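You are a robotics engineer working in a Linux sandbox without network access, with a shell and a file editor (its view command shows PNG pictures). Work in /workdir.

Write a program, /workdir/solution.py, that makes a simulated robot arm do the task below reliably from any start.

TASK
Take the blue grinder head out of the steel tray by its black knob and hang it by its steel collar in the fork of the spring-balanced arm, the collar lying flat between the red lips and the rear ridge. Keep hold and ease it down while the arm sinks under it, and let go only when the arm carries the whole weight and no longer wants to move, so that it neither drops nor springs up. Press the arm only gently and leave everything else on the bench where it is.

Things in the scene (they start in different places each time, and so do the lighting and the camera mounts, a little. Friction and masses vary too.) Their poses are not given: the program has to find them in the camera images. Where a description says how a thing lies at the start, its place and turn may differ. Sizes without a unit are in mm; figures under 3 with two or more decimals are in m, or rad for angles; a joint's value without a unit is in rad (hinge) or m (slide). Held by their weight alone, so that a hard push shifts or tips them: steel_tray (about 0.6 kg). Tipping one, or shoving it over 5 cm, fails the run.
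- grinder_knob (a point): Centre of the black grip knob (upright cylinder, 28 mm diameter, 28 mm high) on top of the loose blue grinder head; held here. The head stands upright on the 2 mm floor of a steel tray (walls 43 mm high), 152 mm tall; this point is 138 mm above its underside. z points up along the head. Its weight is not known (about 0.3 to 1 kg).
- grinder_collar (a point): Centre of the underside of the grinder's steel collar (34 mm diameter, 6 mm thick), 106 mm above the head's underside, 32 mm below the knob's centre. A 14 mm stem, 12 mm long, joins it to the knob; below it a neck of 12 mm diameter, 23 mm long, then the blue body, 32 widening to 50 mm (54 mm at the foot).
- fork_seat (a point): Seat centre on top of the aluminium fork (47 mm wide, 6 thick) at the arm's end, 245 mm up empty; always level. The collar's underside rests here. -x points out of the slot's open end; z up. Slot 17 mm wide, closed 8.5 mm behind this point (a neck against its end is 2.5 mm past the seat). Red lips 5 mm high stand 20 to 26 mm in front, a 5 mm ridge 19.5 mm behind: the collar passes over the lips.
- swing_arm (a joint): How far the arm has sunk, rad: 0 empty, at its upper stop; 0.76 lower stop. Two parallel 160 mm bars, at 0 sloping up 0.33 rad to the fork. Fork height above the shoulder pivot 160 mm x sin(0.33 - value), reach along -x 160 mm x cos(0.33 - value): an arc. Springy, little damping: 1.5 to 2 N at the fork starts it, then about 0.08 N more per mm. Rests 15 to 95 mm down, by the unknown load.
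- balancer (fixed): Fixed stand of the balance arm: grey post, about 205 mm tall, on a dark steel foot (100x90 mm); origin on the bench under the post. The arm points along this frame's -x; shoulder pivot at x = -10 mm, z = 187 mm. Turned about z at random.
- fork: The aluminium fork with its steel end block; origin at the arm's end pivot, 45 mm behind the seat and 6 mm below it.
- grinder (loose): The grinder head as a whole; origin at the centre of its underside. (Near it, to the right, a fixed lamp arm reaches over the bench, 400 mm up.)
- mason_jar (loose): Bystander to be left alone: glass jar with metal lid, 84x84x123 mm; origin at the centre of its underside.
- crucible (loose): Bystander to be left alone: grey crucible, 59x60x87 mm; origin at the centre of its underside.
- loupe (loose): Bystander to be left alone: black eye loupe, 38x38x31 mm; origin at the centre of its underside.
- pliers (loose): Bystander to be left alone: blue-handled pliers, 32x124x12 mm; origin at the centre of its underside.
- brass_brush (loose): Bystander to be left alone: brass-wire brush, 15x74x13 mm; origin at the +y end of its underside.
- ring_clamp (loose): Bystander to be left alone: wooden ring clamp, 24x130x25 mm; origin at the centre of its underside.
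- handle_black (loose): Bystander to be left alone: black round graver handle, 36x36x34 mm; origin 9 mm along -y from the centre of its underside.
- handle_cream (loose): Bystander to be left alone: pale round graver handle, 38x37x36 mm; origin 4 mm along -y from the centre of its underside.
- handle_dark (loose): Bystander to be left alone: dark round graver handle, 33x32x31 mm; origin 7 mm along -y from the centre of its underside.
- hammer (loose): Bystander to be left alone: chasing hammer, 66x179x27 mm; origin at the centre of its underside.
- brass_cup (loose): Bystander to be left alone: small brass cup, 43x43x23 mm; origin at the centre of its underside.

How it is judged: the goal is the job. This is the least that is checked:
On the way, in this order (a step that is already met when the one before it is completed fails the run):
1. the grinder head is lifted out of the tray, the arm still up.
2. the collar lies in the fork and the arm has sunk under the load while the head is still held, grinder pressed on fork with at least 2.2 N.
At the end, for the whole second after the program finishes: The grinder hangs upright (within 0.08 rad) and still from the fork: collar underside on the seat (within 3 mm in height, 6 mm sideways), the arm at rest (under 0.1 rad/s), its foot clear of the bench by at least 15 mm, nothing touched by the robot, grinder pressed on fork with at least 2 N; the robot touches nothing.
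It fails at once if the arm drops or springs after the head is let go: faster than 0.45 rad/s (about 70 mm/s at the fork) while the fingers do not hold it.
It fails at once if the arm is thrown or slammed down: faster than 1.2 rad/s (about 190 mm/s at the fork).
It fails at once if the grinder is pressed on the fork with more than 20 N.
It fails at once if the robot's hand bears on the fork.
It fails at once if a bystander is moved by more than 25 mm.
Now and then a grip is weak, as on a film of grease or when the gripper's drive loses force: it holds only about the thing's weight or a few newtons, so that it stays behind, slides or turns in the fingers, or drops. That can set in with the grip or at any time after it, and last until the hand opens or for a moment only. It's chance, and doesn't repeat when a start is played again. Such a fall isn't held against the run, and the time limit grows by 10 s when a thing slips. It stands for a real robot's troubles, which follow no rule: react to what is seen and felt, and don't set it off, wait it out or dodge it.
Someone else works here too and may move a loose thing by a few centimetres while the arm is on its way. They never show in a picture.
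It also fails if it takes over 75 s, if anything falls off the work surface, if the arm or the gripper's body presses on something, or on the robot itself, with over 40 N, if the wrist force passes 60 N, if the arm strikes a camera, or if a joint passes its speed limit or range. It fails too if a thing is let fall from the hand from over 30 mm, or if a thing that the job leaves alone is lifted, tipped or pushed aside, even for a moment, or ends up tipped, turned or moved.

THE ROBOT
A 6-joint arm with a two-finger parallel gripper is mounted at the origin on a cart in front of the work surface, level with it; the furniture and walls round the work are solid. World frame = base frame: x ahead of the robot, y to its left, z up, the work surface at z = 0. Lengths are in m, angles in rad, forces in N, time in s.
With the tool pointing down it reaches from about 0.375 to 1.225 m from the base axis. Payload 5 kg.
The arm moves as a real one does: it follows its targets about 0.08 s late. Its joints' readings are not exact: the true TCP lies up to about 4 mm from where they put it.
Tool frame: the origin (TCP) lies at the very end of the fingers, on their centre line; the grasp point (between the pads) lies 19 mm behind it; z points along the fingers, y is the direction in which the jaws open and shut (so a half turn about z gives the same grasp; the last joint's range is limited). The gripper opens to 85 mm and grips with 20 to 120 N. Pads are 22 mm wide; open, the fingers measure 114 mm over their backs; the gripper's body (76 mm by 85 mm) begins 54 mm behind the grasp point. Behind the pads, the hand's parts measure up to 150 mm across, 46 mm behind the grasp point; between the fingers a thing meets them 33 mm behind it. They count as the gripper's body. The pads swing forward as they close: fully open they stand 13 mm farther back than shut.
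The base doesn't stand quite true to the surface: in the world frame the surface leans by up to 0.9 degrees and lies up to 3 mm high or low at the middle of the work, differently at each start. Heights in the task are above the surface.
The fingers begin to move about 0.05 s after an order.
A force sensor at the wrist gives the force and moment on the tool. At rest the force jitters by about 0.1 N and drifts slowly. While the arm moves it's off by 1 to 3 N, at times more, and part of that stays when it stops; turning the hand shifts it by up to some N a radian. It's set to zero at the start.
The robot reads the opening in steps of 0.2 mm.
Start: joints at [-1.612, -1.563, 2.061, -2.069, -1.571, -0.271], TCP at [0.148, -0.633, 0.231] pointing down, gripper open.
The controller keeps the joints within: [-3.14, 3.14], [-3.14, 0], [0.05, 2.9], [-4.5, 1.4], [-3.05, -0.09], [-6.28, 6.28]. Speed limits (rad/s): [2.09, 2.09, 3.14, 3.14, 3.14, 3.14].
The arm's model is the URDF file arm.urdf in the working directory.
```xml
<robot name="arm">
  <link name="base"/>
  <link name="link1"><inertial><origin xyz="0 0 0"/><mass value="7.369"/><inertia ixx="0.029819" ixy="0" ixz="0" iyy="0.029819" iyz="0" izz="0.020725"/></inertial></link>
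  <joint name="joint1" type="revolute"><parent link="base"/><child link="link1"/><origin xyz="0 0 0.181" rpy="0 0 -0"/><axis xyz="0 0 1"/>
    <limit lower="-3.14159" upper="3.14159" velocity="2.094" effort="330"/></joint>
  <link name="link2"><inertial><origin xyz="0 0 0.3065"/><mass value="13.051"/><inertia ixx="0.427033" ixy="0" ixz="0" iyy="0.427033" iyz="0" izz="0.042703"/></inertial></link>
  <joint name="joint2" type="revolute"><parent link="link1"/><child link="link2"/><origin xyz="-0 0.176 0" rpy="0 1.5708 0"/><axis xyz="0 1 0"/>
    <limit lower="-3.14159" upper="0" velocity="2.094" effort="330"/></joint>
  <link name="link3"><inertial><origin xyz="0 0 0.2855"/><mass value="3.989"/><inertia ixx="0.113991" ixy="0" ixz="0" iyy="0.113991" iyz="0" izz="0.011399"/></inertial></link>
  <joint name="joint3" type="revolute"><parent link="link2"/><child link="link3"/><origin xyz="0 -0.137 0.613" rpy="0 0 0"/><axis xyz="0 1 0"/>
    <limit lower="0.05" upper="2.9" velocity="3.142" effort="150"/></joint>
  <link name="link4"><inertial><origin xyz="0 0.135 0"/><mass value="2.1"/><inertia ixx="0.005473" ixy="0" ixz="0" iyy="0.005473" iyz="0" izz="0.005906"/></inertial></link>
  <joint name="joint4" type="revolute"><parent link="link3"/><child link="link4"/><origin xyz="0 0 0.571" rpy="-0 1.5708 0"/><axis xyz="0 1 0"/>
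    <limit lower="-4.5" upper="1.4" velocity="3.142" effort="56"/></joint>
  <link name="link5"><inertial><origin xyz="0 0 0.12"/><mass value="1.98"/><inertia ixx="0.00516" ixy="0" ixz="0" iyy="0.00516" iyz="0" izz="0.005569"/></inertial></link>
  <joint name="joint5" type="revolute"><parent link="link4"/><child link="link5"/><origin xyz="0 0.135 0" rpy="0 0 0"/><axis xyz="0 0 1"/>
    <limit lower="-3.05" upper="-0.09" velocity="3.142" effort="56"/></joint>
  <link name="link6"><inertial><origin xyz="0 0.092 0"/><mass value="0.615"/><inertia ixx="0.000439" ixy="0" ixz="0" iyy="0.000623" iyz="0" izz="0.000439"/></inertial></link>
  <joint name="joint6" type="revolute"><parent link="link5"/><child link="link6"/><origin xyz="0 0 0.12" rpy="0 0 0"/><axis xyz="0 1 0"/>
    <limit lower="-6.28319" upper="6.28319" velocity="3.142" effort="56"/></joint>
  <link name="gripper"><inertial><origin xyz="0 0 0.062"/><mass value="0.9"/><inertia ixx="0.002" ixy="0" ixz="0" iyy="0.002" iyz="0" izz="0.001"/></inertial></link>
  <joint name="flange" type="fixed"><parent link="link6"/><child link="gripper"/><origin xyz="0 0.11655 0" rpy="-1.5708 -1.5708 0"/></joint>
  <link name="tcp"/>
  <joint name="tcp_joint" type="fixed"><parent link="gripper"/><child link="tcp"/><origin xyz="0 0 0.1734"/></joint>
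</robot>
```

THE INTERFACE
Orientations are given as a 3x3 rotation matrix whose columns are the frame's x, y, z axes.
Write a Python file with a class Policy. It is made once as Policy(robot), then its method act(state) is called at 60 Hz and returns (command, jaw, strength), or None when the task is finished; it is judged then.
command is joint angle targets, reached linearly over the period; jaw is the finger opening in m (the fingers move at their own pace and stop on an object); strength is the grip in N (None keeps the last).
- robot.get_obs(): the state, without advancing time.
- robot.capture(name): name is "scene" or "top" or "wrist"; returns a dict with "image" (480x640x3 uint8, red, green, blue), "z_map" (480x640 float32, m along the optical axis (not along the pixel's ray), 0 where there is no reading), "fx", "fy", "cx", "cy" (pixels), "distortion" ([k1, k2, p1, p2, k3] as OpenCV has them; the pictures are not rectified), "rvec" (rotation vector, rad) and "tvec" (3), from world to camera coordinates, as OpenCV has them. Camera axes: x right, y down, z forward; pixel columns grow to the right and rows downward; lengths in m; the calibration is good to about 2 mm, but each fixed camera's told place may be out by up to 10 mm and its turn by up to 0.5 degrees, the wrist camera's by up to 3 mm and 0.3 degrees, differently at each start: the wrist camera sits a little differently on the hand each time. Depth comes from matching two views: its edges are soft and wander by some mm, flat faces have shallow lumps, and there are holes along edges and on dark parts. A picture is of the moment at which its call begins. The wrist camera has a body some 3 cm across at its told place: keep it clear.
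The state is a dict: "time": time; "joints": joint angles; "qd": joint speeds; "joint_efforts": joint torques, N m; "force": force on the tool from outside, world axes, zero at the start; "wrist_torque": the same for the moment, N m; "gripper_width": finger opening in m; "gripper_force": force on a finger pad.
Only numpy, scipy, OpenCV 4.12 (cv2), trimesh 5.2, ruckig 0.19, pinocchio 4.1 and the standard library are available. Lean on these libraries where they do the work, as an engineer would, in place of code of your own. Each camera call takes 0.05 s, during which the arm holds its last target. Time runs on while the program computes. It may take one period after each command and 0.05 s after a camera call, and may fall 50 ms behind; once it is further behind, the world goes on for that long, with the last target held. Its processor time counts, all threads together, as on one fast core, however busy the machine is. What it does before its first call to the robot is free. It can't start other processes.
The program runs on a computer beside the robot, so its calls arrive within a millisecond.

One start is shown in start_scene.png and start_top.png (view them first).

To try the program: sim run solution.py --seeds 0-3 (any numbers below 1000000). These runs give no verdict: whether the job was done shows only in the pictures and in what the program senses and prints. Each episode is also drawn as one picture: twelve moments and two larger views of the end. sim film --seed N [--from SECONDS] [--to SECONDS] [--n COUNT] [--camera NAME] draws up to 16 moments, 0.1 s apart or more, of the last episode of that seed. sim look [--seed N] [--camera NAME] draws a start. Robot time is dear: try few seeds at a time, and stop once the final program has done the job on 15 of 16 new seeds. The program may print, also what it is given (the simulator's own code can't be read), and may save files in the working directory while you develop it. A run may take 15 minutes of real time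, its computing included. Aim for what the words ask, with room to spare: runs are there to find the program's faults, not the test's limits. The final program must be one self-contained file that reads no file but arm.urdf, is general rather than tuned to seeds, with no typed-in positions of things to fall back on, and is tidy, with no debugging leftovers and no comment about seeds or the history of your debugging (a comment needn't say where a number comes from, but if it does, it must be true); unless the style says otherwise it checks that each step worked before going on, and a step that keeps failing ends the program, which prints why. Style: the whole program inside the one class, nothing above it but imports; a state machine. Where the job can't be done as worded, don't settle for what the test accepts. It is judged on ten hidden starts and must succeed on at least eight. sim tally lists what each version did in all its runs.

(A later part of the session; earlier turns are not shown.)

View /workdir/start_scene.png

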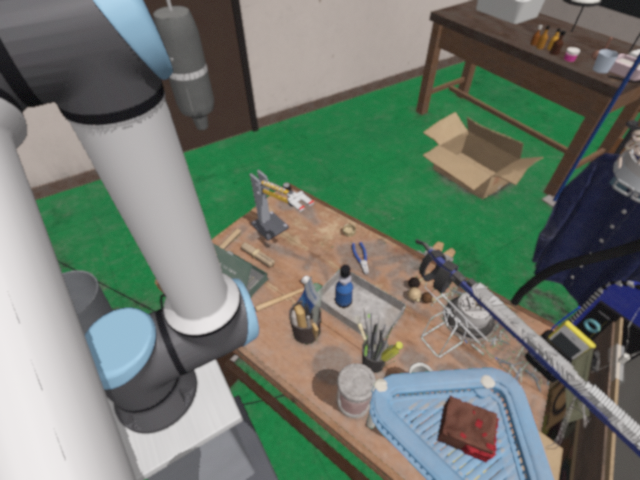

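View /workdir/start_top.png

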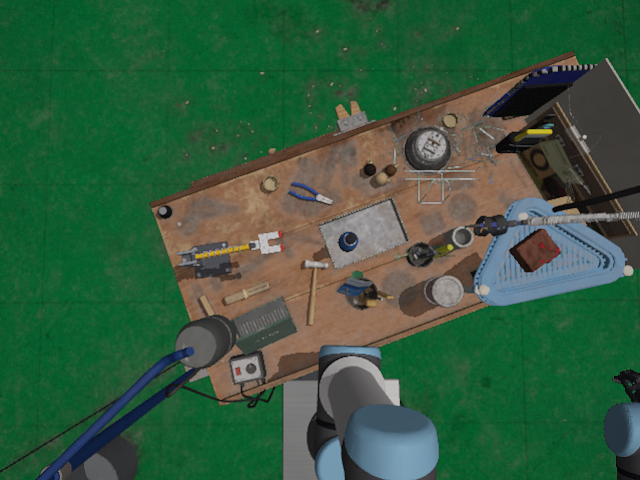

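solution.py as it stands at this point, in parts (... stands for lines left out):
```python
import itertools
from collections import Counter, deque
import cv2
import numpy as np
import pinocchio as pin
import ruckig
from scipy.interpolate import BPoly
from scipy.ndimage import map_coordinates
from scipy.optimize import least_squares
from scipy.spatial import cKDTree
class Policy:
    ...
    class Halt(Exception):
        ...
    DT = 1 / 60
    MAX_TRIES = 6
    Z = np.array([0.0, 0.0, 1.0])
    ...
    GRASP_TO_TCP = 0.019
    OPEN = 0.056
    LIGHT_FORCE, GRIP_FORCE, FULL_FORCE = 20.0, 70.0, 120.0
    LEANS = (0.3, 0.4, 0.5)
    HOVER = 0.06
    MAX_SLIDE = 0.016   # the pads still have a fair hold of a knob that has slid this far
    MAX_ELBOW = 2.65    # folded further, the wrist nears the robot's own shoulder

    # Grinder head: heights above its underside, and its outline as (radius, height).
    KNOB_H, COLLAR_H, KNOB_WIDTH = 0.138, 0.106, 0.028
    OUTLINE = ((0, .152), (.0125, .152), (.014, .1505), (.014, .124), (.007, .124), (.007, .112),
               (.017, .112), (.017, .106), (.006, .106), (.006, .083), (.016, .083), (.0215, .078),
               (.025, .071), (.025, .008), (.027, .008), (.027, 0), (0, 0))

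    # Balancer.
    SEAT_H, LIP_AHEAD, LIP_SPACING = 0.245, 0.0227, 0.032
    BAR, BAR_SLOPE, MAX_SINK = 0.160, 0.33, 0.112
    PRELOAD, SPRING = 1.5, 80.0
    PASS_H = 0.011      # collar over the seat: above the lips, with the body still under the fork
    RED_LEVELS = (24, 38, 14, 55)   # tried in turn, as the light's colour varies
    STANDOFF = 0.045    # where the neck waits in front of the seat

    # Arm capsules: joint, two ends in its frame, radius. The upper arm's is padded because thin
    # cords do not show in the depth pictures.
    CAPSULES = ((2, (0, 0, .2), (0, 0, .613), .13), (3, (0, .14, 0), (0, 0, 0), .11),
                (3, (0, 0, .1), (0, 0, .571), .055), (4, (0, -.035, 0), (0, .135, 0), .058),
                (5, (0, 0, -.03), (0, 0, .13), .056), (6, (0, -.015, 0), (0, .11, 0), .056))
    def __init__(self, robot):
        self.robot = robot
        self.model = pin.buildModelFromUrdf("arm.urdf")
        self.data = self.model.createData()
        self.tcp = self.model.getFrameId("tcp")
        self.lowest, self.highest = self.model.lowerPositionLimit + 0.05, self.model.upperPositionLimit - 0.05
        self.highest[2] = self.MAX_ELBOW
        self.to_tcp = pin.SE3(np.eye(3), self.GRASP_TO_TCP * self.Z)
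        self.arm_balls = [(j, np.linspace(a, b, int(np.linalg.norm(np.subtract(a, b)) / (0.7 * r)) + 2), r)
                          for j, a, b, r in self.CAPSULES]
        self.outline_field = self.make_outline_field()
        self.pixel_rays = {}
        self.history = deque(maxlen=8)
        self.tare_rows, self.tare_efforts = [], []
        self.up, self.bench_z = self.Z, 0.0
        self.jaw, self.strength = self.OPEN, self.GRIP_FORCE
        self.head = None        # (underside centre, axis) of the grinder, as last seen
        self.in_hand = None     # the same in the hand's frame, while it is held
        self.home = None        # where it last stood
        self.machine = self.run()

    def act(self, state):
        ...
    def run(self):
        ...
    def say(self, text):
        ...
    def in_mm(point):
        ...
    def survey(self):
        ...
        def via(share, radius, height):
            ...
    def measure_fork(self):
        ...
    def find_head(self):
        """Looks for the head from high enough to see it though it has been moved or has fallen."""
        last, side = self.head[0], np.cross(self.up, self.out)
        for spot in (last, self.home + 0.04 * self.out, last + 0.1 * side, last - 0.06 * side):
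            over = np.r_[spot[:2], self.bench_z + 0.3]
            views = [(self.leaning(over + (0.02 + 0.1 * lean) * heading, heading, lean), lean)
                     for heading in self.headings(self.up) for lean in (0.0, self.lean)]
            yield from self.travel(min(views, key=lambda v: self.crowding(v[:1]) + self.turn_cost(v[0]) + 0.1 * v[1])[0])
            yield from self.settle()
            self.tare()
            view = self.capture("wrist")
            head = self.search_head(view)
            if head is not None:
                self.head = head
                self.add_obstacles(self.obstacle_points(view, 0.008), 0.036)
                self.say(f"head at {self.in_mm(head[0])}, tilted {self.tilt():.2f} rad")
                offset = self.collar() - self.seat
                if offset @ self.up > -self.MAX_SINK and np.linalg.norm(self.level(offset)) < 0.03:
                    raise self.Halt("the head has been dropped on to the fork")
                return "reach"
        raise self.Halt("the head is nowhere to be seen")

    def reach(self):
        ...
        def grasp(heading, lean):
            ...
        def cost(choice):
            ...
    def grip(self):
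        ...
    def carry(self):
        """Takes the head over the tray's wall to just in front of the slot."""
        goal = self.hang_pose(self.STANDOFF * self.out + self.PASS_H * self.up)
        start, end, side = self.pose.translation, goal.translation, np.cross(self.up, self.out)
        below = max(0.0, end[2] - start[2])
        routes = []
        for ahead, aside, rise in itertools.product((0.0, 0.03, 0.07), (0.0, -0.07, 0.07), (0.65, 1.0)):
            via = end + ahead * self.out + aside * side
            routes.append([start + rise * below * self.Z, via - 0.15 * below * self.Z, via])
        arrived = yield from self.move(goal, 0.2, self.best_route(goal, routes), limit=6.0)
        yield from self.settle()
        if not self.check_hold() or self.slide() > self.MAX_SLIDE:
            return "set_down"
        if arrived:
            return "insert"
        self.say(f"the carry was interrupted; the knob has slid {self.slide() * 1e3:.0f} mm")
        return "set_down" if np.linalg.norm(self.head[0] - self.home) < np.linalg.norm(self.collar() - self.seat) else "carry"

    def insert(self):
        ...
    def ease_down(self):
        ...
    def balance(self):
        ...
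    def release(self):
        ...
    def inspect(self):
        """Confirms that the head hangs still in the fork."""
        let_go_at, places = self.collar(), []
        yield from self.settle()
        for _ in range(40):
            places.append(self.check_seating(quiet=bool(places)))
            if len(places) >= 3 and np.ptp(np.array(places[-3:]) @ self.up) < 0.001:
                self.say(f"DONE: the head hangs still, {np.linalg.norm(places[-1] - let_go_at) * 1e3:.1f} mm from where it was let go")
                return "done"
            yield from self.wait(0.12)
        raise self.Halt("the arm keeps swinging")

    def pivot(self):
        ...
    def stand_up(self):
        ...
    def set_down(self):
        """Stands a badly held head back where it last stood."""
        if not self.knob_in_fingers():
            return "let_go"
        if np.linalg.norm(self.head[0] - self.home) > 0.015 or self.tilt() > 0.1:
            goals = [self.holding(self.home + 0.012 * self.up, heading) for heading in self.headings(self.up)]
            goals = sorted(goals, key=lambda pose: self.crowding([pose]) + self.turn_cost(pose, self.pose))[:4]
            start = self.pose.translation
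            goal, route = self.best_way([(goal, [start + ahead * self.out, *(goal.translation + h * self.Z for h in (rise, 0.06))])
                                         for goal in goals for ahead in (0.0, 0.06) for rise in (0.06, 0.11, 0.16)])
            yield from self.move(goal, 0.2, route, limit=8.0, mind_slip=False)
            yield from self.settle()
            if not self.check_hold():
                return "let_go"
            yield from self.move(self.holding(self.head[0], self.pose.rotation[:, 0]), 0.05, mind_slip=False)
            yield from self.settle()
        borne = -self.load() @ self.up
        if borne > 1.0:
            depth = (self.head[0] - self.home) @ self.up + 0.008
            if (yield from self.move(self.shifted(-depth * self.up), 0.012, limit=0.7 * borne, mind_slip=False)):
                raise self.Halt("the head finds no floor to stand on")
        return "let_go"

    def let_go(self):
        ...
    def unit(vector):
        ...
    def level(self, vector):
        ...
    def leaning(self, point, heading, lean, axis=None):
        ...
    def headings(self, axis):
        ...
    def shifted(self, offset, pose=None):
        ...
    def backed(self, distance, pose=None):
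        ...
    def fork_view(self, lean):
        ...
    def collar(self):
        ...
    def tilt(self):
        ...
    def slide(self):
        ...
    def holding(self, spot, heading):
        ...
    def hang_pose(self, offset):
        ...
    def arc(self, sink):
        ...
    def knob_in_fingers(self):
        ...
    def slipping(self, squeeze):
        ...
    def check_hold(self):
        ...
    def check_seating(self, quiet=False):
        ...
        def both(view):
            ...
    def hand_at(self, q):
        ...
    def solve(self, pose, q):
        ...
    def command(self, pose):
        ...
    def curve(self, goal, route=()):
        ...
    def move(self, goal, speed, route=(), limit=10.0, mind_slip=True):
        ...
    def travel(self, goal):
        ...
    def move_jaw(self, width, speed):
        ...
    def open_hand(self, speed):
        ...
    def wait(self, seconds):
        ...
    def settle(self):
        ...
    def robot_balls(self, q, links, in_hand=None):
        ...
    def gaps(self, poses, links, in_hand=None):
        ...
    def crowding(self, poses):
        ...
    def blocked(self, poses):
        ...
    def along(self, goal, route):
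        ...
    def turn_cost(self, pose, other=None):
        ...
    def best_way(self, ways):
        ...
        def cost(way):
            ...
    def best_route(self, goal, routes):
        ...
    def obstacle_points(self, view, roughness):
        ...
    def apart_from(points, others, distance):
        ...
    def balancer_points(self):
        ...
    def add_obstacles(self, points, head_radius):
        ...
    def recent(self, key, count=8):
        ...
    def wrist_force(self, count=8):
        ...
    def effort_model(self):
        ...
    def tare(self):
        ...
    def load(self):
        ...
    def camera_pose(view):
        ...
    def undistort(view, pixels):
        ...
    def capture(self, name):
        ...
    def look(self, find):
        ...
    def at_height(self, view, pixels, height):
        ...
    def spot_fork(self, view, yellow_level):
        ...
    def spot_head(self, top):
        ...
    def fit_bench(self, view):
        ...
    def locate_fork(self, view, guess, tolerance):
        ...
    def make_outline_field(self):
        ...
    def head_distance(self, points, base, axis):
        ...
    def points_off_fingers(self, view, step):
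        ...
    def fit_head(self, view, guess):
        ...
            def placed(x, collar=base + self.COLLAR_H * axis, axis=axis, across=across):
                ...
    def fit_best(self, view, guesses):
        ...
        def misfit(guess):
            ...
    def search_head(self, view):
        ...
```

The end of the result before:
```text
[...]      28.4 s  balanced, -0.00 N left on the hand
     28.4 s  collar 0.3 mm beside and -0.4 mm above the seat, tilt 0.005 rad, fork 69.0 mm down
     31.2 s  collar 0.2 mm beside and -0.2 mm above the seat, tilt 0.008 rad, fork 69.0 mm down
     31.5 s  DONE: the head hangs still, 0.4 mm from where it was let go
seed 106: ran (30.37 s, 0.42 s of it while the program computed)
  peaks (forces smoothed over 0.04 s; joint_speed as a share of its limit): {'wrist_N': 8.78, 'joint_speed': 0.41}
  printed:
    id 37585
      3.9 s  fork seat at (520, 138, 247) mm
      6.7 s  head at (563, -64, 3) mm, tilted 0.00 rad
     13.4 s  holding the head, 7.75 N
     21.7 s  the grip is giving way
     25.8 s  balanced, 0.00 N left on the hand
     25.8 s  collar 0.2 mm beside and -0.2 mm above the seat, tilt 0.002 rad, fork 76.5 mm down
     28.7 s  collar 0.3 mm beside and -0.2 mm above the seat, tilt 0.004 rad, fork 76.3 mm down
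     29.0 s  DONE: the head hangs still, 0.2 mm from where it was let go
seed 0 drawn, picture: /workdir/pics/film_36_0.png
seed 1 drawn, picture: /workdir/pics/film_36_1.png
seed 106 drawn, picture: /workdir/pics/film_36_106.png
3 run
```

```bash
cd /workdir; sed -n '425,$p' solution.py; awk 'length>120{print FILENAME": "FNR": "length}' solution.py
```

```text
        return "let_go"

    def let_go(self):
        """Opens the hand and backs off, to start the grasp afresh."""
        yield from self.open_hand(0.05)
        yield from self.move(self.backed(0.04), 0.1)
        return "find_head"

    # ------------------------------------------------------------------ geometry of the job

    @staticmethod
    def unit(vector):
        return vector / np.linalg.norm(vector)

    def level(self, vector):
        return vector - self.up * (vector @ self.up)

    def leaning(self, point, heading, lean, axis=None):
        """Hand pose at a point, leaning from an axis towards a heading, with the camera on that side."""
        axis = self.up if axis is None else axis
        heading = self.unit(heading - axis * (heading @ axis))
        z = -np.sin(lean) * heading - np.cos(lean) * axis
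        x = np.cos(lean) * heading - np.sin(lean) * axis
        return pin.SE3(np.column_stack([x, np.cross(z, x), z]), point)

    def headings(self, axis):
        """Directions all round an axis."""
        first = self.out if axis @ self.up > 0.95 else self.up
        return [pin.exp3(angle * axis) @ first for angle in np.radians(np.arange(-180, 180, 20))]

    def shifted(self, offset, pose=None):
        pose = self.pose if pose is None else pose
        return pin.SE3(pose.rotation, pose.translation + offset)

    def backed(self, distance, pose=None):
        pose = self.pose if pose is None else pose
        return self.shifted(-distance * pose.rotation[:, 2], pose)

    def fork_view(self, lean):
        return self.leaning(self.seat + 0.06 * self.up + 0.015 * self.out, self.out, lean)

    def collar(self):
        return self.head[0] + self.COLLAR_H * self.head[1]

    def tilt(self):
        return np.arccos(min(1.0, self.head[1] @ self.up))

    def slide(self):
        """How far the knob's centre lies below the grasp point."""
        return -self.in_hand[0] @ self.in_hand[1] - self.KNOB_H

    def holding(self, spot, heading):
        """Hand pose that holds the head upright with its underside at a spot."""
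        base, axis = self.in_hand
        rotation = self.leaning(spot, heading, self.lean).rotation
        rotation = pin.Quaternion.FromTwoVectors(rotation @ axis, self.up).matrix() @ rotation
        return pin.SE3(rotation, spot - rotation @ base)

    def hang_pose(self, offset):
        """Hand pose that holds the head upright with its collar at this offset from the seat."""
        return self.holding(self.seat + offset - self.COLLAR_H * self.up, self.out)

    def arc(self, sink):
        """How far the seat has moved when the fork has sunk by this much."""
        height = self.BAR * np.sin(self.BAR_SLOPE) - max(sink, 0.0)
        reach = np.sqrt(self.BAR ** 2 - height ** 2) - self.BAR * np.cos(self.BAR_SLOPE)
        return reach * self.out - sink * self.up

    # ------------------------------------------------------------------ checks

    def knob_in_fingers(self):
        return -0.008 < self.obs["gripper_width"] - self.KNOB_WIDTH < 0.003

    def slipping(self, squeeze):
        """True if the pads' force has sagged from this squeeze; the hand then grips its hardest."""
        if self.obs["gripper_force"] >= 0.88 * squeeze:
            return False
        self.say("the grip is giving way")
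        self.strength = self.FULL_FORCE
        return True

    def check_hold(self):
        """Measures the head in the hand, where it may have slid or swung; false if it is gone."""
        base, axis = self.pose.act(self.in_hand[0]), self.pose.rotation @ self.in_hand[1]
        self.head = (base, axis)
        knob, hinge = base + self.KNOB_H * axis, self.pose.rotation[:, 1]
        axes = [pin.exp3(angle * hinge) @ axis for angle in np.linspace(-1.5, 1.5, 25)]
        guesses = [(knob - (self.KNOB_H + slid) * a, a) for a in axes for slid in (0.0, 0.008, 0.016, 0.024)]
        head = self.look(lambda view: self.fit_best(view, guesses)) if self.knob_in_fingers() else None
        self.obs = self.robot.get_obs()
        if not self.knob_in_fingers():
            self.say("the knob has left the fingers")
            return False
        if head is None:
            raise self.Halt("the fingers hold something, but the head cannot be made out in them")
        self.head = head
        self.in_hand = (self.pose.actInv(head[0]), self.pose.rotation.T @ head[1])
        return True

    def check_seating(self, quiet=False):
        """Halts unless the collar is seen lying flat on the seat; returns where it is."""
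        def both(view):
            fork = self.locate_fork(view, self.seat + self.arc(self.sink), 0.07)
            head = fork and self.fit_head(view, (fork[0] - self.COLLAR_H * self.up, self.up))
            return head and (fork, head)
        seen = self.look(both)
        if seen is None:
            raise self.Halt("the head cannot be seen in the fork")
        fork, self.head = seen
        offset = self.collar() - fork[0]
        aside, above = np.linalg.norm(self.level(offset)), offset @ self.up
        report = (f"collar {aside * 1e3:.1f} mm beside and {above * 1e3:.1f} mm above the seat, "
                  f"tilt {self.tilt():.3f} rad, fork {(self.seat - fork[0]) @ self.up * 1e3:.1f} mm down")
        if aside > 0.0045 or abs(above) > 0.003 or self.tilt() > 0.08:
            raise self.Halt("badly seated: " + report)
        if not quiet:
            self.say(report)
        return self.collar()

    # ------------------------------------------------------------------ motion

    def hand_at(self, q):
        pin.framesForwardKinematics(self.model, self.data, q)
        return self.data.oMf[self.tcp] * self.to_tcp.inverse()

    def solve(self, pose, q):
        """Joint angles for a hand pose, near q; None if it is out of range."""
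        target = pose * self.to_tcp
        for _ in range(25):
            pin.framesForwardKinematics(self.model, self.data, q)
            error = pin.log6(self.data.oMf[self.tcp].actInv(target)).vector
            if np.abs(error).max() < 1e-6:
                inside = (q > self.lowest) & (q < self.highest)
                return q if inside.all() else None
            step = np.linalg.solve(pin.computeFrameJacobian(self.model, self.data, q, self.tcp), error)
            q = q + step / max(1.0, 2.0 * np.abs(step).max())
        return None

    def command(self, pose):
        q = self.solve(pose, self.q)
        if q is None:
            raise self.Halt("the pose is out of reach")
        self.q, self.pose = q, pose

    def curve(self, goal, route=()):
        """Bezier path to a pose: its greatest rate of travel, and the pose over 0..1."""
        start = self.pose
        turn = pin.log3(goal.rotation @ start.rotation.T)
        bezier = BPoly(np.array([start.translation, *route, goal.translation])[:, None], [0, 1])
        rate = np.linalg.norm(bezier(np.linspace(0, 1, 20), 1), axis=1).max()
        return (np.hypot(rate, 0.2 * np.linalg.norm(turn)) + 1e-6,
                lambda u: pin.SE3(pin.exp3(u * turn) @ start.rotation, bezier(u)))

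    def move(self, goal, speed, route=(), limit=10.0, mind_slip=True):
        """Moves smoothly to a pose. Stops short and returns false if the force on the hand
        changes by the limit, or if the head slips or is lost."""
        length, pose_at = self.curve(goal, route)
        task = ruckig.InputParameter(1)
        task.current_position, task.target_position = [0.0], [length]
        task.max_velocity, task.max_acceleration, task.max_jerk = [speed], [2.5 * speed], [20 * speed]
        profile = ruckig.Trajectory(1)
        ruckig.Ruckig(1).calculate(task, profile)
        before, squeeze, held = self.wrist_force(), self.obs["gripper_force"], self.in_hand is not None
        for t in np.arange(self.DT, profile.duration + self.DT, self.DT):
            self.command(pose_at(profile.at_time(min(t, profile.duration))[0][0] / length))
            yield
            if held and (not self.knob_in_fingers() or (mind_slip and self.slipping(squeeze))):
                return False
            if np.linalg.norm(self.wrist_force(3) - before) > limit:
                self.command(self.hand_at(np.array(self.obs["joints"])))
                return False
        return True

    def travel(self, goal):
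        """Moves the empty hand to a pose by the clearest of a few routes."""
        start, end = self.pose.translation, goal.translation
        away = -self.pose.rotation[:, 2], -goal.rotation[:, 2]
        step = (end - start) / 3
        routes = [[start + step + a * away[0] + c * self.out, end - step + b * away[1] + c * self.out]
                  for a, b, c in itertools.product((0.0, 0.07), (0.0, 0.07, 0.14), (0.0, 0.06))]
        if not (yield from self.move(goal, 0.3, self.best_route(goal, routes))):
            raise self.Halt("the hand met something on its way")

    def move_jaw(self, width, speed):
        steps = int(abs(width - self.jaw) / speed / self.DT) + 2
        for self.jaw in np.linspace(self.jaw, width, steps):
            yield

    def open_hand(self, speed):
        """Takes the pads off the knob at this speed, then opens fully."""
        self.jaw = self.obs["gripper_width"]
        yield from self.move_jaw(self.KNOB_WIDTH + 0.003, speed)
        yield from self.move_jaw(self.OPEN, 0.07)
        yield from self.wait(0.2)
        self.in_hand, self.strength = None, self.GRIP_FORCE

    def wait(self, seconds):
        for _ in range(round(seconds / self.DT)):
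            yield

    def settle(self):
        yield from self.wait(0.42)

    # ------------------------------------------------------------------ clearance

    def robot_balls(self, q, links, in_hand=None):
        """Balls (x, y, z, radius) that cover these links, the hand and what it holds."""
        hand = self.hand_at(q)
        balls = [np.c_[ends @ self.data.oMi[j].rotation.T + self.data.oMi[j].translation, np.full(len(ends), r)]
                 for j, ends, r in links]
        half = (self.OPEN if self.in_hand is None else self.KNOB_WIDTH) / 2
        local = [(0, 0, -0.09, 0.043), (0, 0, -0.125, 0.045), (0, 0, -0.16, 0.045), (*self.camera_in_hand, 0.026)]
        for side in (-1, 1):
            local += [(0, side * (half + 0.006), 0.008, 0.012), (0, side * (half + 0.008), -0.015, 0.014),
                      (0, side * (half + 0.014), -0.046, 0.021), (0, side * 0.04, -0.07, 0.022)]
        if in_hand is not None:
            base, axis = in_hand
            local += [(*(base + h * axis), r) for h, r in ((0.018, 0.029), (0.04, 0.026), (0.06, 0.025), (0.115, 0.017))]
        local = np.array(local)
        local[:, :3] = local[:, :3] @ hand.rotation.T + hand.translation
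        return np.vstack([*balls, local])

    def gaps(self, poses, links, in_hand=None):
        """The robot's least distance from an obstacle in each of these poses."""
        q, balls = self.q, []
        for pose in poses:
            q = self.solve(pose, q)
            if q is None:
                return np.full(len(poses), -1.0)
            balls.append(self.robot_balls(q, links, in_hand))
        balls = np.vstack(balls)
        distances = self.obstacles.query(balls[:, :3], eps=0.05, distance_upper_bound=0.17)[0]
        distances = np.minimum(distances, balls[:, 2] - self.bench_z + 0.01)
        return (distances - balls[:, 3]).reshape(len(poses), -1).min(axis=1)

    def crowding(self, poses):
        """Cost that grows steeply as the robot or its load, in these poses, nears an obstacle."""
        return np.exp(-self.gaps(poses, self.arm_balls, self.in_hand) / 0.012).mean()

    def blocked(self, poses):
        """True if an obstacle is well inside the balls round the forearm, the wrist or the hand."""
        return self.gaps(poses, self.arm_balls[2:]).min() < -0.012

    def along(self, goal, route):
        pose_at = self.curve(goal, route)[1]
        count = 14 + int(5 * np.linalg.norm(pin.log3(goal.rotation @ self.pose.rotation.T)))
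        return [pose_at(u) for u in np.linspace(0.06, 1.0, count)]

    def turn_cost(self, pose, other=None):
        """Cost of turning the hand from another pose, by default that for hanging."""
        other = self.fork_view(self.lean) if other is None else other
        return 0.03 * np.linalg.norm(pin.log3(pose.rotation @ other.rotation.T))

    def best_way(self, ways):
        """The clearest of some (goal, route) pairs; halts if even that is blocked."""
        def cost(way):
            poses = self.along(*way)
            length = np.linalg.norm(np.diff([pose.translation for pose in poses], axis=0), axis=1).sum()
            return self.crowding(poses) + 0.1 * length + self.turn_cost(way[0], self.pose)
        for way in sorted(ways, key=cost)[:5]:
            if not self.blocked(self.along(*way)):
                return way
        raise self.Halt("there is no clear way for the arm")

    def best_route(self, goal, routes):
        return self.best_way([(goal, route) for route in routes])[1]

    def obstacle_points(self, view, roughness):
        """Points of a view, without the robot, the bench top and the smear along depth edges."""
        depth, kernel = view["z_map"], np.ones((3, 3), np.uint8)
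        nearest = cv2.erode(np.where(depth > 0, depth, np.float32(9)), kernel)
        points = view["points"][(depth > 0) & (cv2.dilate(depth, kernel) - nearest < roughness)]
        reach = np.hypot(points[:, 0], points[:, 1])
        points = points[(points[:, 2] > 0.025) & (points[:, 2] < 1.0) & (reach > 0.32) & (reach < 0.95)]
        cells = np.floor(points / 0.006).astype(np.int64) @ [1, 1000, 1000000]
        _, first = np.unique(cells, return_index=True)
        points = points[first]
        for ball in self.robot_balls(self.q, self.arm_balls[2:]):
            points = points[np.linalg.norm(points - ball[:3], axis=1) > ball[3] + min(0.03, roughness * 1.5)]
        return points[cKDTree(points).query(points, k=[5])[0][:, 0] < 0.014]

    @staticmethod
    def apart_from(points, others, distance):
        return points[cKDTree(others).query(points, distance_upper_bound=distance)[0] > distance]

    def balancer_points(self):
        """The fork and the upper bar, from their known shape."""
        side = np.cross(self.up, self.out)
        fork = [self.seat + a * self.out + b * side
                for a in np.linspace(-0.026, 0.026, 9) for b in np.linspace(-0.0235, 0.0235, 9)]
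        pivot = self.seat - 0.045 * self.out - 0.006 * self.up
        shoulder = pivot - self.BAR * (np.cos(self.BAR_SLOPE) * self.out + np.sin(self.BAR_SLOPE) * self.up)
        return np.vstack([fork, np.linspace(pivot, shoulder, 20) + 0.01 * self.up])

    def add_obstacles(self, points, head_radius):
        """Adds points to the obstacles, and takes out those that belong to the head."""
        base, axis = self.head
        points = np.vstack([self.seen_points, points])
        points = self.apart_from(points, base + np.linspace(0.0, 0.07, 8)[:, None] * axis, head_radius)
        self.seen_points = self.apart_from(points, base + np.linspace(0.07, 0.145, 9)[:, None] * axis, head_radius - 0.012)
        self.obstacles = cKDTree(np.vstack([self.seen_points, self.balancer_points()]))

    # ------------------------------------------------------------------ force

    def recent(self, key, count=8):
        return np.mean([state[key] for state in list(self.history)[-count:]], axis=0)

    def wrist_force(self, count=8):
        return self.recent("force", count)

    def effort_model(self):
        """At rest: the efforts that the URDF does not explain, and how they would depend on the
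        base's tilt, on the hand's mass and its moments, and on the joints' offsets."""
        q, rest = self.recent("joints"), np.zeros(6)
        upright, tilts = self.model.gravity.linear.copy(), []
        for direction in np.eye(3)[:2]:
            self.model.gravity.linear = 9.81 * direction
            tilts.append(pin.computeGeneralizedGravity(self.model, self.data, q).copy())
        self.model.gravity.linear = upright
        hand = pin.computeJointTorqueRegressor(self.model, self.data, q, rest, rest)[:, 50:54].copy()
        offsets = pin.computeGeneralizedGravityDerivatives(self.model, self.data, q)[:, 1:5].copy()
        excess = self.recent("joint_efforts") - pin.computeGeneralizedGravity(self.model, self.data, q)
        return excess, np.column_stack([*tilts, hand, offsets])

    def tare(self):
        excess, rows = self.effort_model()
        self.tare_efforts.append(excess)
        self.tare_rows.append(rows)

    def load(self):
        """Force on the hand from outside, from the joint efforts at rest."""
        rows, efforts = np.vstack(self.tare_rows), np.concatenate(self.tare_efforts)
        errors = np.linalg.solve(rows.T @ rows + 0.05 * np.eye(rows.shape[1]), rows.T @ efforts)
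        excess, here = self.effort_model()
        jacobian = pin.computeFrameJacobian(self.model, self.data, self.q, self.tcp, pin.LOCAL_WORLD_ALIGNED)
        return -np.linalg.solve(jacobian.T, excess - here @ errors)[:3]

    # ------------------------------------------------------------------ vision

    @staticmethod
    def camera_pose(view):
        rotation = cv2.Rodrigues(np.asarray(view["rvec"], float))[0].T
        return rotation, -rotation @ np.asarray(view["tvec"], float)

    @staticmethod
    def undistort(view, pixels):
        matrix = np.array([[view["fx"], 0, view["cx"]], [0, view["fy"], view["cy"]], [0, 0, 1]])
        flat = cv2.undistortPoints(np.asarray(pixels, float).reshape(-1, 1, 2), matrix, np.asarray(view["distortion"], float))
        return np.c_[flat[:, 0], np.ones(len(flat))]

    def capture(self, name):
        """A picture, with each pixel's point in the world and how red, yellow or blue it is.

        The colours rest on differences between the channels, which outlast glare on the lens.
        """
        view = dict(self.robot.capture(name))
        if name not in self.pixel_rays:
            pixels = np.dstack(np.meshgrid(np.arange(640), np.arange(480)))
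            self.pixel_rays[name] = self.undistort(view, pixels).astype(np.float32).reshape(480, 640, 3)
        rotation, origin = self.camera_pose(view)
        view["points"] = cv2.transform(self.pixel_rays[name] * view["z_map"][..., None], np.c_[rotation, origin])
        r, g, b = cv2.split(view["image"].astype(np.float32))
        view["redness"] = r - g - 2 * np.abs(g - b)
        view["yellowness"] = np.minimum(r, g) - b - np.abs(r - g)
        view["blue"] = (b - r > 8 + 0.1 * b) & (b - g > 0.3 * (b - r))
        return view

    def look(self, find):
        """What a finder makes of a wrist picture; a few pictures are tried before giving None."""
        for _ in range(4):
            found = find(self.capture("wrist"))
            if found is not None:
                return found
        return None

    def at_height(self, view, pixels, height):
        """Where the rays of these pixels cross a level plane."""
        rotation, origin = self.camera_pose(view)
        rays = self.undistort(view, pixels) @ rotation.T
        return origin + rays * ((height - origin[2]) / rays[:, 2:])

    def spot_fork(self, view, yellow_level):
        """Rough seat and slot direction: a pair of red lips with the yellow bars behind them."""
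        pixels = np.argwhere(view["yellowness"] > yellow_level)[:, ::-1]
        if not len(pixels):
            return None
        yellow = self.at_height(view, pixels, self.SEAT_H - 0.02)
        points = view["points"][view["z_map"] > 0]
        raised = points[np.abs(points[:, 2] - self.SEAT_H) < 0.03]
        for level in self.RED_LEVELS:
            _, _, stats, centres = cv2.connectedComponentsWithStats((view["redness"] > level).astype(np.uint8))
            small = (stats[:, cv2.CC_STAT_AREA] > 2) & (stats[:, cv2.CC_STAT_AREA] < 60)
            if small.sum() < 2:
                continue
            reds = self.at_height(view, centres[small], self.SEAT_H)
            for (i, j), sign in itertools.product(cKDTree(reds).query_pairs(self.LIP_SPACING + 0.007), (-1, 1)):
                across, middle = reds[i] - reds[j], (reds[i] + reds[j]) / 2
                out = sign * self.unit(np.cross(across, self.Z))
                behind, aside = (middle - yellow) @ out, (middle - yellow) @ self.unit(across)
                bars = yellow[(behind > 0.03) & (behind < 0.24) & (np.abs(aside) < 0.25 * behind)]
                if len(bars) < 30 or np.linalg.norm(across) < self.LIP_SPACING - 0.007:
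                    continue
                along = np.linalg.svd(bars - np.median(bars, axis=0), full_matrices=False)[2][0]
                along *= np.sign(along @ out)
                near, far = np.percentile((middle - bars) @ along, [10, 90])
                in_line = np.median(np.abs((middle - bars) @ np.cross(along, self.Z))) < 0.012
                seat = middle - self.LIP_AHEAD * along
                solid = (np.linalg.norm(raised - seat, axis=1) < 0.04).sum() > 10
                if along @ out > 0.95 and 0.06 < near < 0.12 and far > 0.15 and in_line and solid:
                    return seat, along
        return None

    def spot_head(self, top):
        """Rough place of the standing head: a blue ring of its size round something tall."""
        scale = top["fx"] / (self.camera_pose(top)[1][2] - 0.06)
        radius = np.hypot(*np.mgrid[-20:21, -20:21]) / scale
        ring, beyond = (radius > 0.014) & (radius < 0.026), (radius > 0.031) & (radius < 0.045)
        score = cv2.filter2D(top["blue"].astype(np.float32), -1, ring / ring.sum() - 2.0 * beyond / beyond.sum())
        height = cv2.dilate(np.where(top["z_map"] > 0, top["points"][..., 2], np.float32(0)), np.ones((9, 9), np.uint8))
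        score[(height < 0.04) | (height > 0.28)] = 0
        _, best, _, pixel = cv2.minMaxLoc(score)
        return self.at_height(top, pixel, 0.06)[0] * [1, 1, 0] if best > 0.12 else None

    def fit_bench(self, view):
        points = view["points"][::6, ::6][view["z_map"][::6, ::6] > 0].astype(float)
        points = points[np.abs(points[:, 2]) < 0.015]
        if len(points) > 500:
            terms = np.c_[points[:, :2] - self.head[0][:2], np.ones(len(points))]
            plane = least_squares(lambda p: terms @ p - points[:, 2], np.zeros(3), loss="cauchy", f_scale=0.001).x
            self.up, self.bench_z = self.unit(np.r_[-plane[:2], 1.0]), plane[2]

    def locate_fork(self, view, guess, tolerance):
        """Seat and slot direction from the lips' outlines and the depth of their tops."""
        for level in self.RED_LEVELS:
            _, labels, stats, centres = cv2.connectedComponentsWithStats((view["redness"] > level).astype(np.uint8))
            areas, lips = stats[:, cv2.CC_STAT_AREA], {}
            for i in np.flatnonzero((areas > 120) & (areas < 3000))[:30]:
                points = view["points"][(labels == i) & (view["z_map"] > 0)]
                if len(points) > 20:
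                    point = np.median(points, axis=0)
                    if np.linalg.norm(point - guess - self.LIP_AHEAD * self.out) < 0.017 + tolerance:
                        lips[i] = point[2]
            for i, j in itertools.combinations(lips, 2):
                left, right = self.at_height(view, centres[[i, j]], (lips[i] + lips[j]) / 2 - 0.0014)
                out = self.unit(np.cross(left - right, self.up))
                out *= np.sign(out @ self.out)
                alike = 0.7 < areas[i] / areas[j] < 1.4 and abs(lips[i] - lips[j]) < 0.004
                if alike and abs(np.linalg.norm(left - right) - self.LIP_SPACING) < 0.0015 and out @ self.out > 0.97:
                    return (left + right) / 2 - self.LIP_AHEAD * out - 0.0025 * self.up, out
        return None

    def make_outline_field(self):
        """Signed distance to the head's outline over (radius, height + 0.05), in 0.25 mm cells."""
        inside = np.zeros((1000, 800), np.uint8)
        half = np.array(self.OUTLINE)
        whole = np.vstack([half, half[::-1] * [-1, 1]]) + [0.1, 0.05]
        cv2.fillPoly(inside, [np.round(whole / 0.00025).astype(np.int32)], 1)
        field = cv2.distanceTransform(1 - inside, cv2.DIST_L2, 0) - cv2.distanceTransform(inside, cv2.DIST_L2, 0)
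        return (field[:, 400:].T + 0.5) * 0.00025

    def head_distance(self, points, base, axis):
        """Signed distance of points from the head's surface, and their heights along it."""
        height = (points - base) @ axis
        radius = np.linalg.norm(points - base - height[:, None] * axis, axis=1)
        cells = np.array([radius, height + 0.05]) / 0.00025
        return map_coordinates(self.outline_field, cells, order=1, mode="nearest", output=float), height

    def points_off_fingers(self, view, step):
        """A thinned set of a wrist picture's points, without the fingers, and which are blue."""
        valid = view["z_map"][::step, ::step] > 0
        points, blue = view["points"][::step, ::step][valid].astype(float), view["blue"][::step, ::step][valid]
        local = (points - self.pose.translation) @ self.pose.rotation
        fingers = ((np.abs(local[:, 0]) < 0.022) & (local[:, 2] < 0.024)
                   & (np.abs(local[:, 1]) > self.obs["gripper_width"] / 2 - 0.005))
        return points[~fingers], blue[~fingers]

    def fit_head(self, view, guess):
        """Fits the head's shape to the depth points near a guess; None if it does not fit."""
        points, blue = self.points_off_fingers(view, 3)
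        near = np.linalg.norm(points - guess[0] - 0.08 * guess[1], axis=1) < 0.11
        points, blue = points[near], blue[near]
        base, axis = guess
        for margin, scale in ((0.018, 0.004), (0.006, 0.0015), (0.003, 0.0007)):
            distance, height = self.head_distance(points, base, axis)
            chosen = points[(distance < margin) & (blue | (height > 0.109))]
            if len(chosen) < 80:
                return None
            chosen = chosen[::len(chosen) // 600 + 1]
            across = np.linalg.svd(axis[None])[2][1:]

            def placed(x, collar=base + self.COLLAR_H * axis, axis=axis, across=across):
                turned = self.unit(axis + 10 * x[3:] @ across)
                return collar + x[:3] - self.COLLAR_H * turned, turned
            fit = least_squares(lambda x: self.head_distance(chosen, *placed(x))[0], np.zeros(5),
                                loss="cauchy", f_scale=scale, x_scale=0.005, max_nfev=12, ftol=1e-3)
            base, axis = placed(fit.x)
        distance = self.head_distance(points, base, axis)[0]
        origin = self.camera_pose(view)[1]
        to_knob = self.unit(base + (self.KNOB_H - 0.005) * axis - origin)
        knob = distance[np.linalg.norm(np.cross(points - origin, to_knob), axis=1) < 0.008]
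        body = distance[blue & (distance < 0.015)]
        fits = all(len(part) > least and np.mean(np.abs(part) < 0.002) > 0.6 for part, least in ((knob, 10), (body, 60)))
        return (base, axis) if fits and base[2] + self.KNOB_H * axis[2] > self.bench_z + 0.018 else None

    def fit_best(self, view, guesses):
        """Fits the head from the likeliest of many guesses."""
        points, blue = self.points_off_fingers(view, 6)
        near = (np.linalg.norm(points - np.mean([b + 0.07 * a for b, a in guesses], axis=0), axis=1) < 0.15)
        near &= points[:, 2] > self.bench_z + 0.01
        points, blue = points[near], blue[near]

        def misfit(guess):
            distance, height = self.head_distance(points, *guess)
            close = np.exp(-np.abs(distance) / 0.005)
            body, top = close[blue & (height < 0.09)].sum(), close[~blue & (height > 0.1)].sum()
            return -body - min(top, body)
        for guess in sorted(guesses, key=misfit)[:4]:
            head = self.fit_head(view, guess)
            if head is not None:
                return head
        return None

    def search_head(self, view):
        """Finds the head anywhere in a wrist picture, standing or lying."""
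        mask = cv2.morphologyEx(view["blue"].astype(np.uint8), cv2.MORPH_CLOSE, np.ones((7, 7), np.uint8))
        _, labels, stats, _ = cv2.connectedComponentsWithStats(mask)
        origin = self.camera_pose(view)[1]
        axes = [self.up] + [np.cos(rise) * heading + np.sin(rise) * self.up
                            for heading in self.headings(self.up) for rise in (-0.3, 0.0, 0.35, 0.7, 1.1)]
        for i in np.argsort(-stats[1:, cv2.CC_STAT_AREA])[:4] + 1:
            points = view["points"][(labels == i) & (view["z_map"] > 0)]
            if len(points) < 400:
                continue
            surface = np.median(points, axis=0)
            centre = surface + 0.02 * self.unit(surface - origin)
            standing = (np.r_[centre[:2], self.bench_z + 0.002], self.up)
            head = self.fit_head(view, standing) or self.fit_best(view, [(centre - 0.045 * axis, axis) for axis in axes])
            if head is not None:
                return head
        return None
solution.py: 176: 121
solution.py: 273: 126
solution.py: 353: 135
solution.py: 412: 131
solution.py: 642: 121
solution.py: 724: 123
solution.py: 772: 126
solution.py: 926: 121
solution.py: 961: 121
```

```bash
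cd /workdir; cat > edit10.py <<'E'
exec(open('edit.py').read().split("rep('''")[0])
rep('''            yield from self.travel(min(views, key=lambda v: self.crowding(v[:1]) + self.turn_cost(v[0]) + 0.1 * v[1])[0])
''','''            goal, _ = min(views, key=lambda v: self.crowding([v[0]]) + self.turn_cost(v[0]) + 0.1 * v[1])
            yield from self.travel(goal)
''')
rep('''        return "set_down" if np.linalg.norm(self.head[0] - self.home) < np.linalg.norm(self.collar() - self.seat) else "carry"
''','''        slipped = self.strength == self.FULL_FORCE
        touching = np.linalg.norm(self.load() + self.weight * self.up) > 1.0
        nearer_home = np.linalg.norm(self.head[0] - self.home) < np.linalg.norm(self.collar() - self.seat)
        return "set_down" if nearer_home and (slipped or touching) else "carry"
''')
rep('''                self.say(f"DONE: the head hangs still, {np.linalg.norm(places[-1] - let_go_at) * 1e3:.1f} mm from where it was let go")
''','''                moved = np.linalg.norm(places[-1] - let_go_at)
                self.say(f"DONE: the head hangs still, {moved * 1e3:.1f} mm from where it was let go")
''')
between("            goal, route = self.best_way([(goal, [start + ahead","            yield from self.move(goal, 0.2, route, limit=8.0",'''            ways = [(goal, [start + ahead * self.out, *(goal.translation + h * self.Z for h in (rise, 0.06))])
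                    for goal in goals for ahead in (0.0, 0.06) for rise in (0.06, 0.11, 0.16)]
            goal, route = self.best_way(ways)
''')
rep("route, limit=8.0, mind_slip","route, limit=10.0, mind_slip")
rep('''            local += [(*(base + h * axis), r) for h, r in ((0.018, 0.029), (0.04, 0.026), (0.06, 0.025), (0.115, 0.017))]''','''            local += [(*(base + height * axis), radius) for height, radius in self.HEAD_BALLS]''')
rep("\n    # Balancer.\n","    HEAD_BALLS = ((.018, .029), (.04, .026), (.06, .025), (.115, .017))   # (height, radius), for clearance\n\n    # Balancer.\n")
between("        points = np.vstack([self.seen_points, points])","        self.obstacles =",'''        spine = base + np.linspace(0.0, 0.145, 16)[:, None] * axis
        points = self.apart_from(np.vstack([self.seen_points, points]), spine[:8], head_radius)
        self.seen_points = self.apart_from(points, spine[8:], head_radius - 0.012)
''')
rep('''        flat = cv2.undistortPoints(np.asarray(pixels, float).reshape(-1, 1, 2), matrix, np.asarray(view["distortion"], float))''','''        pixels = np.asarray(pixels, float).reshape(-1, 1, 2)
        flat = cv2.undistortPoints(pixels, matrix, np.asarray(view["distortion"], float))''')
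rep('''        fits = all(len(part) > least and np.mean(np.abs(part) < 0.002) > 0.6 for part, least in ((knob, 10), (body, 60)))''','''        fits = len(knob) > 10 and len(body) > 60 and all(np.mean(np.abs(part) < 0.002) > 0.6 for part in (knob, body))''')
rep('''            head = self.fit_head(view, standing) or self.fit_best(view, [(centre - 0.045 * axis, axis) for axis in axes])''','''            fallen = [(centre - 0.045 * axis, axis) for axis in axes]
            head = self.fit_head(view, standing) or self.fit_best(view, fallen)''')
rep('''        for self.jaw in np.linspace(self.jaw, width, steps):
            yield''','''        for opening in np.linspace(self.jaw, width, steps):
            self.jaw = opening
            yield''')
rep("self.move(goal, 0.3, self.best_route(goal, routes))","self.move(goal, 0.3, self.best_route(goal, routes), limit=15.0)")
rep("near = (np.linalg.norm(points - np.mean([b + 0.07 * a for b, a in guesses], axis=0), axis=1) < 0.15)","near = np.linalg.norm(points - np.mean([b + 0.07 * a for b, a in guesses], axis=0), axis=1) < 0.15")
rep('''    def settle(self):
''','''    def settle(self):
        """Waits until the arm, which follows late, has been at rest for the whole history."""
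''')
rep('''    def along(self, goal, route):
''','''    def along(self, goal, route):
        """Poses sampled along a path, for checking its clearance."""
''')
rep('''    def tare(self):
''','''    def tare(self):
        """Records the efforts at rest with the hand empty and touching nothing."""
''')
rep('''    def fit_bench(self, view):
''','''    def fit_bench(self, view):
        """Takes the true vertical and the bench's height from the plane of its top."""
''')
rep("        self.machine = self.run()","        self.seat = self.out = None   # the empty fork's seat, and the direction out of its slot\n        self.machine = self.run()")
rep("    PRELOAD, SPRING = 1.5, 80.0","    PRELOAD, SPRING = 1.5, 80.0     # N to start the arm (at least), N per m after that")
open('solution.py','w').write(s)
E
python3 edit10.py; awk 'length>120' solution.py; python3 -m pyflakes solution.py 2>/dev/null; sim run solution.py --seeds 300-307
```

```text
seed 300: ran (29.42 s, 0.58 s of it while the program computed)
  peaks (forces smoothed over 0.04 s; joint_speed as a share of its limit): {'wrist_N': 7.41, 'joint_speed': 0.29}
  printed:
      3.9 s  fork seat at (410, 139, 245) mm
      6.8 s  head at (568, -75, 3) mm, tilted 0.01 rad
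     13.4 s  holding the head, 6.48 N
     25.1 s  balanced, 0.03 N left on the hand
     25.1 s  collar 0.4 mm beside and -0.4 mm above the seat, tilt 0.001 rad, fork 60.7 mm down
     27.7 s  collar 1.0 mm beside and 0.1 mm above the seat, tilt 0.006 rad, fork 61.7 mm down
     28.1 s  DONE: the head hangs still, 0.7 mm from where it was let go
seed 301: ran (31.52 s, 0.61 s of it while the program computed)
  peaks (forces smoothed over 0.04 s; joint_speed as a share of its limit): {'wrist_N': 10.34, 'joint_speed': 0.42}
  printed:
      4.2 s  fork seat at (634, 197, 241) mm
      7.0 s  head at (579, -44, -2) mm, tilted 0.00 rad
     13.9 s  holding the head, 9.35 N
     27.2 s  balanced, 0.01 N left on the hand
     27.2 s  collar 0.3 mm beside and -0.2 mm above the seat, tilt 0.005 rad, fork 93.4 mm down
     29.8 s  collar 0.2 mm beside and 0.3 mm above the seat, tilt 0.007 rad, fork 93.8 mm down
     30.2 s  DONE: the head hangs still, 0.3 mm from where it was let go
seed 302: ran (35.49 s, 0.86 s of it while the program computed)
  peaks (forces smoothed over 0.04 s; joint_speed as a share of its limit): {'wrist_N': 6.38, 'joint_speed': 0.36}; upsets: ['grinder was moved 35 mm at 9.7 s']
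  printed:
      4.0 s  fork seat at (469, 167, 246) mm
      7.6 s  head at (585, -210, 4) mm, tilted 0.01 rad
     10.7 s  the head has moved
     18.4 s  holding the head, 4.89 N
     31.2 s  balanced, 0.01 N left on the hand
     31.2 s  collar 0.2 mm beside and -0.4 mm above the seat, tilt 0.000 rad, fork 40.6 mm down
     33.8 s  collar 0.4 mm beside and -0.5 mm above the seat, tilt 0.002 rad, fork 40.6 mm down
     34.1 s  DONE: the head hangs still, 0.7 mm from where it was let go
seed 303: ran (29.12 s, 0.47 s of it while the program computed)
  peaks (forces smoothed over 0.04 s; joint_speed as a share of its limit): {'wrist_N': 5.56, 'joint_speed': 0.35}
  printed:
      3.9 s  fork seat at (485, 104, 243) mm
      6.0 s  head at (531, -44, 1) mm, tilted 0.02 rad
     13.2 s  holding the head, 4.72 N
     24.8 s  balanced, -0.00 N left on the hand
     24.8 s  collar 0.0 mm beside and -0.3 mm above the seat, tilt 0.001 rad, fork 38.6 mm down
     27.4 s  collar 0.1 mm beside and -0.2 mm above the seat, tilt 0.001 rad, fork 38.8 mm down
     27.8 s  DONE: the head hangs still, 0.1 mm from where it was let go
seed 304: ran (29.73 s, 0.67 s of it while the program computed)
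  peaks (forces smoothed over 0.04 s; joint_speed as a share of its limit): {'wrist_N': 4.09, 'joint_speed': 0.42}
  printed:
      4.2 s  fork seat at (504, 215, 245) mm
      7.4 s  head at (595, -113, -1) mm, tilted 0.00 rad
     14.3 s  holding the head, 3.34 N
     25.4 s  balanced, 0.01 N left on the hand
     25.4 s  collar 0.2 mm beside and -0.1 mm above the seat, tilt 0.003 rad, fork 20.1 mm down
     28.1 s  collar 0.6 mm beside and 0.4 mm above the seat, tilt 0.002 rad, fork 20.7 mm down
     28.4 s  DONE: the head hangs still, 0.1 mm from where it was let go
seed 305: ran (28.78 s, 0.38 s of it while the program computed)
  peaks (forces smoothed over 0.04 s; joint_speed as a share of its limit): {'wrist_N': 4.42, 'joint_speed': 0.34}
  printed:
      4.0 s  fork seat at (431, 178, 244) mm
      6.8 s  head at (547, -27, -1) mm, tilted 0.01 rad
     13.4 s  holding the head, 3.61 N
     24.5 s  balanced, 0.01 N left on the hand
     24.5 s  collar 0.1 mm beside and -0.3 mm above the seat, tilt 0.002 rad, fork 23.5 mm down
     27.1 s  collar 0.8 mm beside and -0.1 mm above the seat, tilt 0.002 rad, fork 23.9 mm down
     27.4 s  DONE: the head hangs still, 0.6 mm from where it was let go
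seed 306: ran (28.51 s, 0.64 s of it while the program computed)
  peaks (forces smoothed over 0.04 s; joint_speed as a share of its limit): {'wrist_N': 5.07, 'joint_speed': 0.39}
  printed:
      4.1 s  fork seat at (551, 167, 249) mm
      7.0 s  head at (554, -74, 3) mm, tilted 0.00 rad
     13.7 s  holding the head, 4.25 N
     24.2 s  balanced, 0.04 N left on the hand
     24.2 s  collar 0.3 mm beside and -0.4 mm above the seat, tilt 0.004 rad, fork 31.7 mm down
     26.8 s  collar 0.6 mm beside and -0.1 mm above the seat, tilt 0.004 rad, fork 32.7 mm down
     27.2 s  DONE: the head hangs still, 0.9 mm from where it was let go
seed 307: ran (32.36 s, 0.94 s of it while the program computed)
  peaks (forces smoothed over 0.04 s; joint_speed as a share of its limit): {'wrist_N': 7.37, 'joint_speed': 0.37}
  printed:
      4.0 s  fork seat at (514, 124, 246) mm
      6.4 s  head at (526, -106, 1) mm, tilted 0.02 rad
     10.3 s  the head has moved
     16.3 s  holding the head, 6.73 N
     28.0 s  balanced, 0.03 N left on the hand
     28.0 s  collar 0.2 mm beside and -0.5 mm above the seat, tilt 0.003 rad, fork 64.1 mm down
     30.7 s  collar 0.4 mm beside and -0.3 mm above the seat, tilt 0.003 rad, fork 64.5 mm down
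     31.0 s  DONE: the head hangs still, 0.6 mm from where it was let go
seed 300 drawn, picture: /workdir/pics/film_44_300.png
seed 301 drawn, picture: /workdir/pics/film_44_301.png
seed 302 drawn, picture: /workdir/pics/film_44_302.png
seed 303 drawn, picture: /workdir/pics/film_44_303.png
seed 304 drawn, picture: /workdir/pics/film_44_304.png
seed 305 drawn, picture: /workdir/pics/film_44_305.png
seed 306 drawn, picture: /workdir/pics/film_44_306.png
seed 307 drawn, picture: /workdir/pics/film_44_307.png
8 run
```

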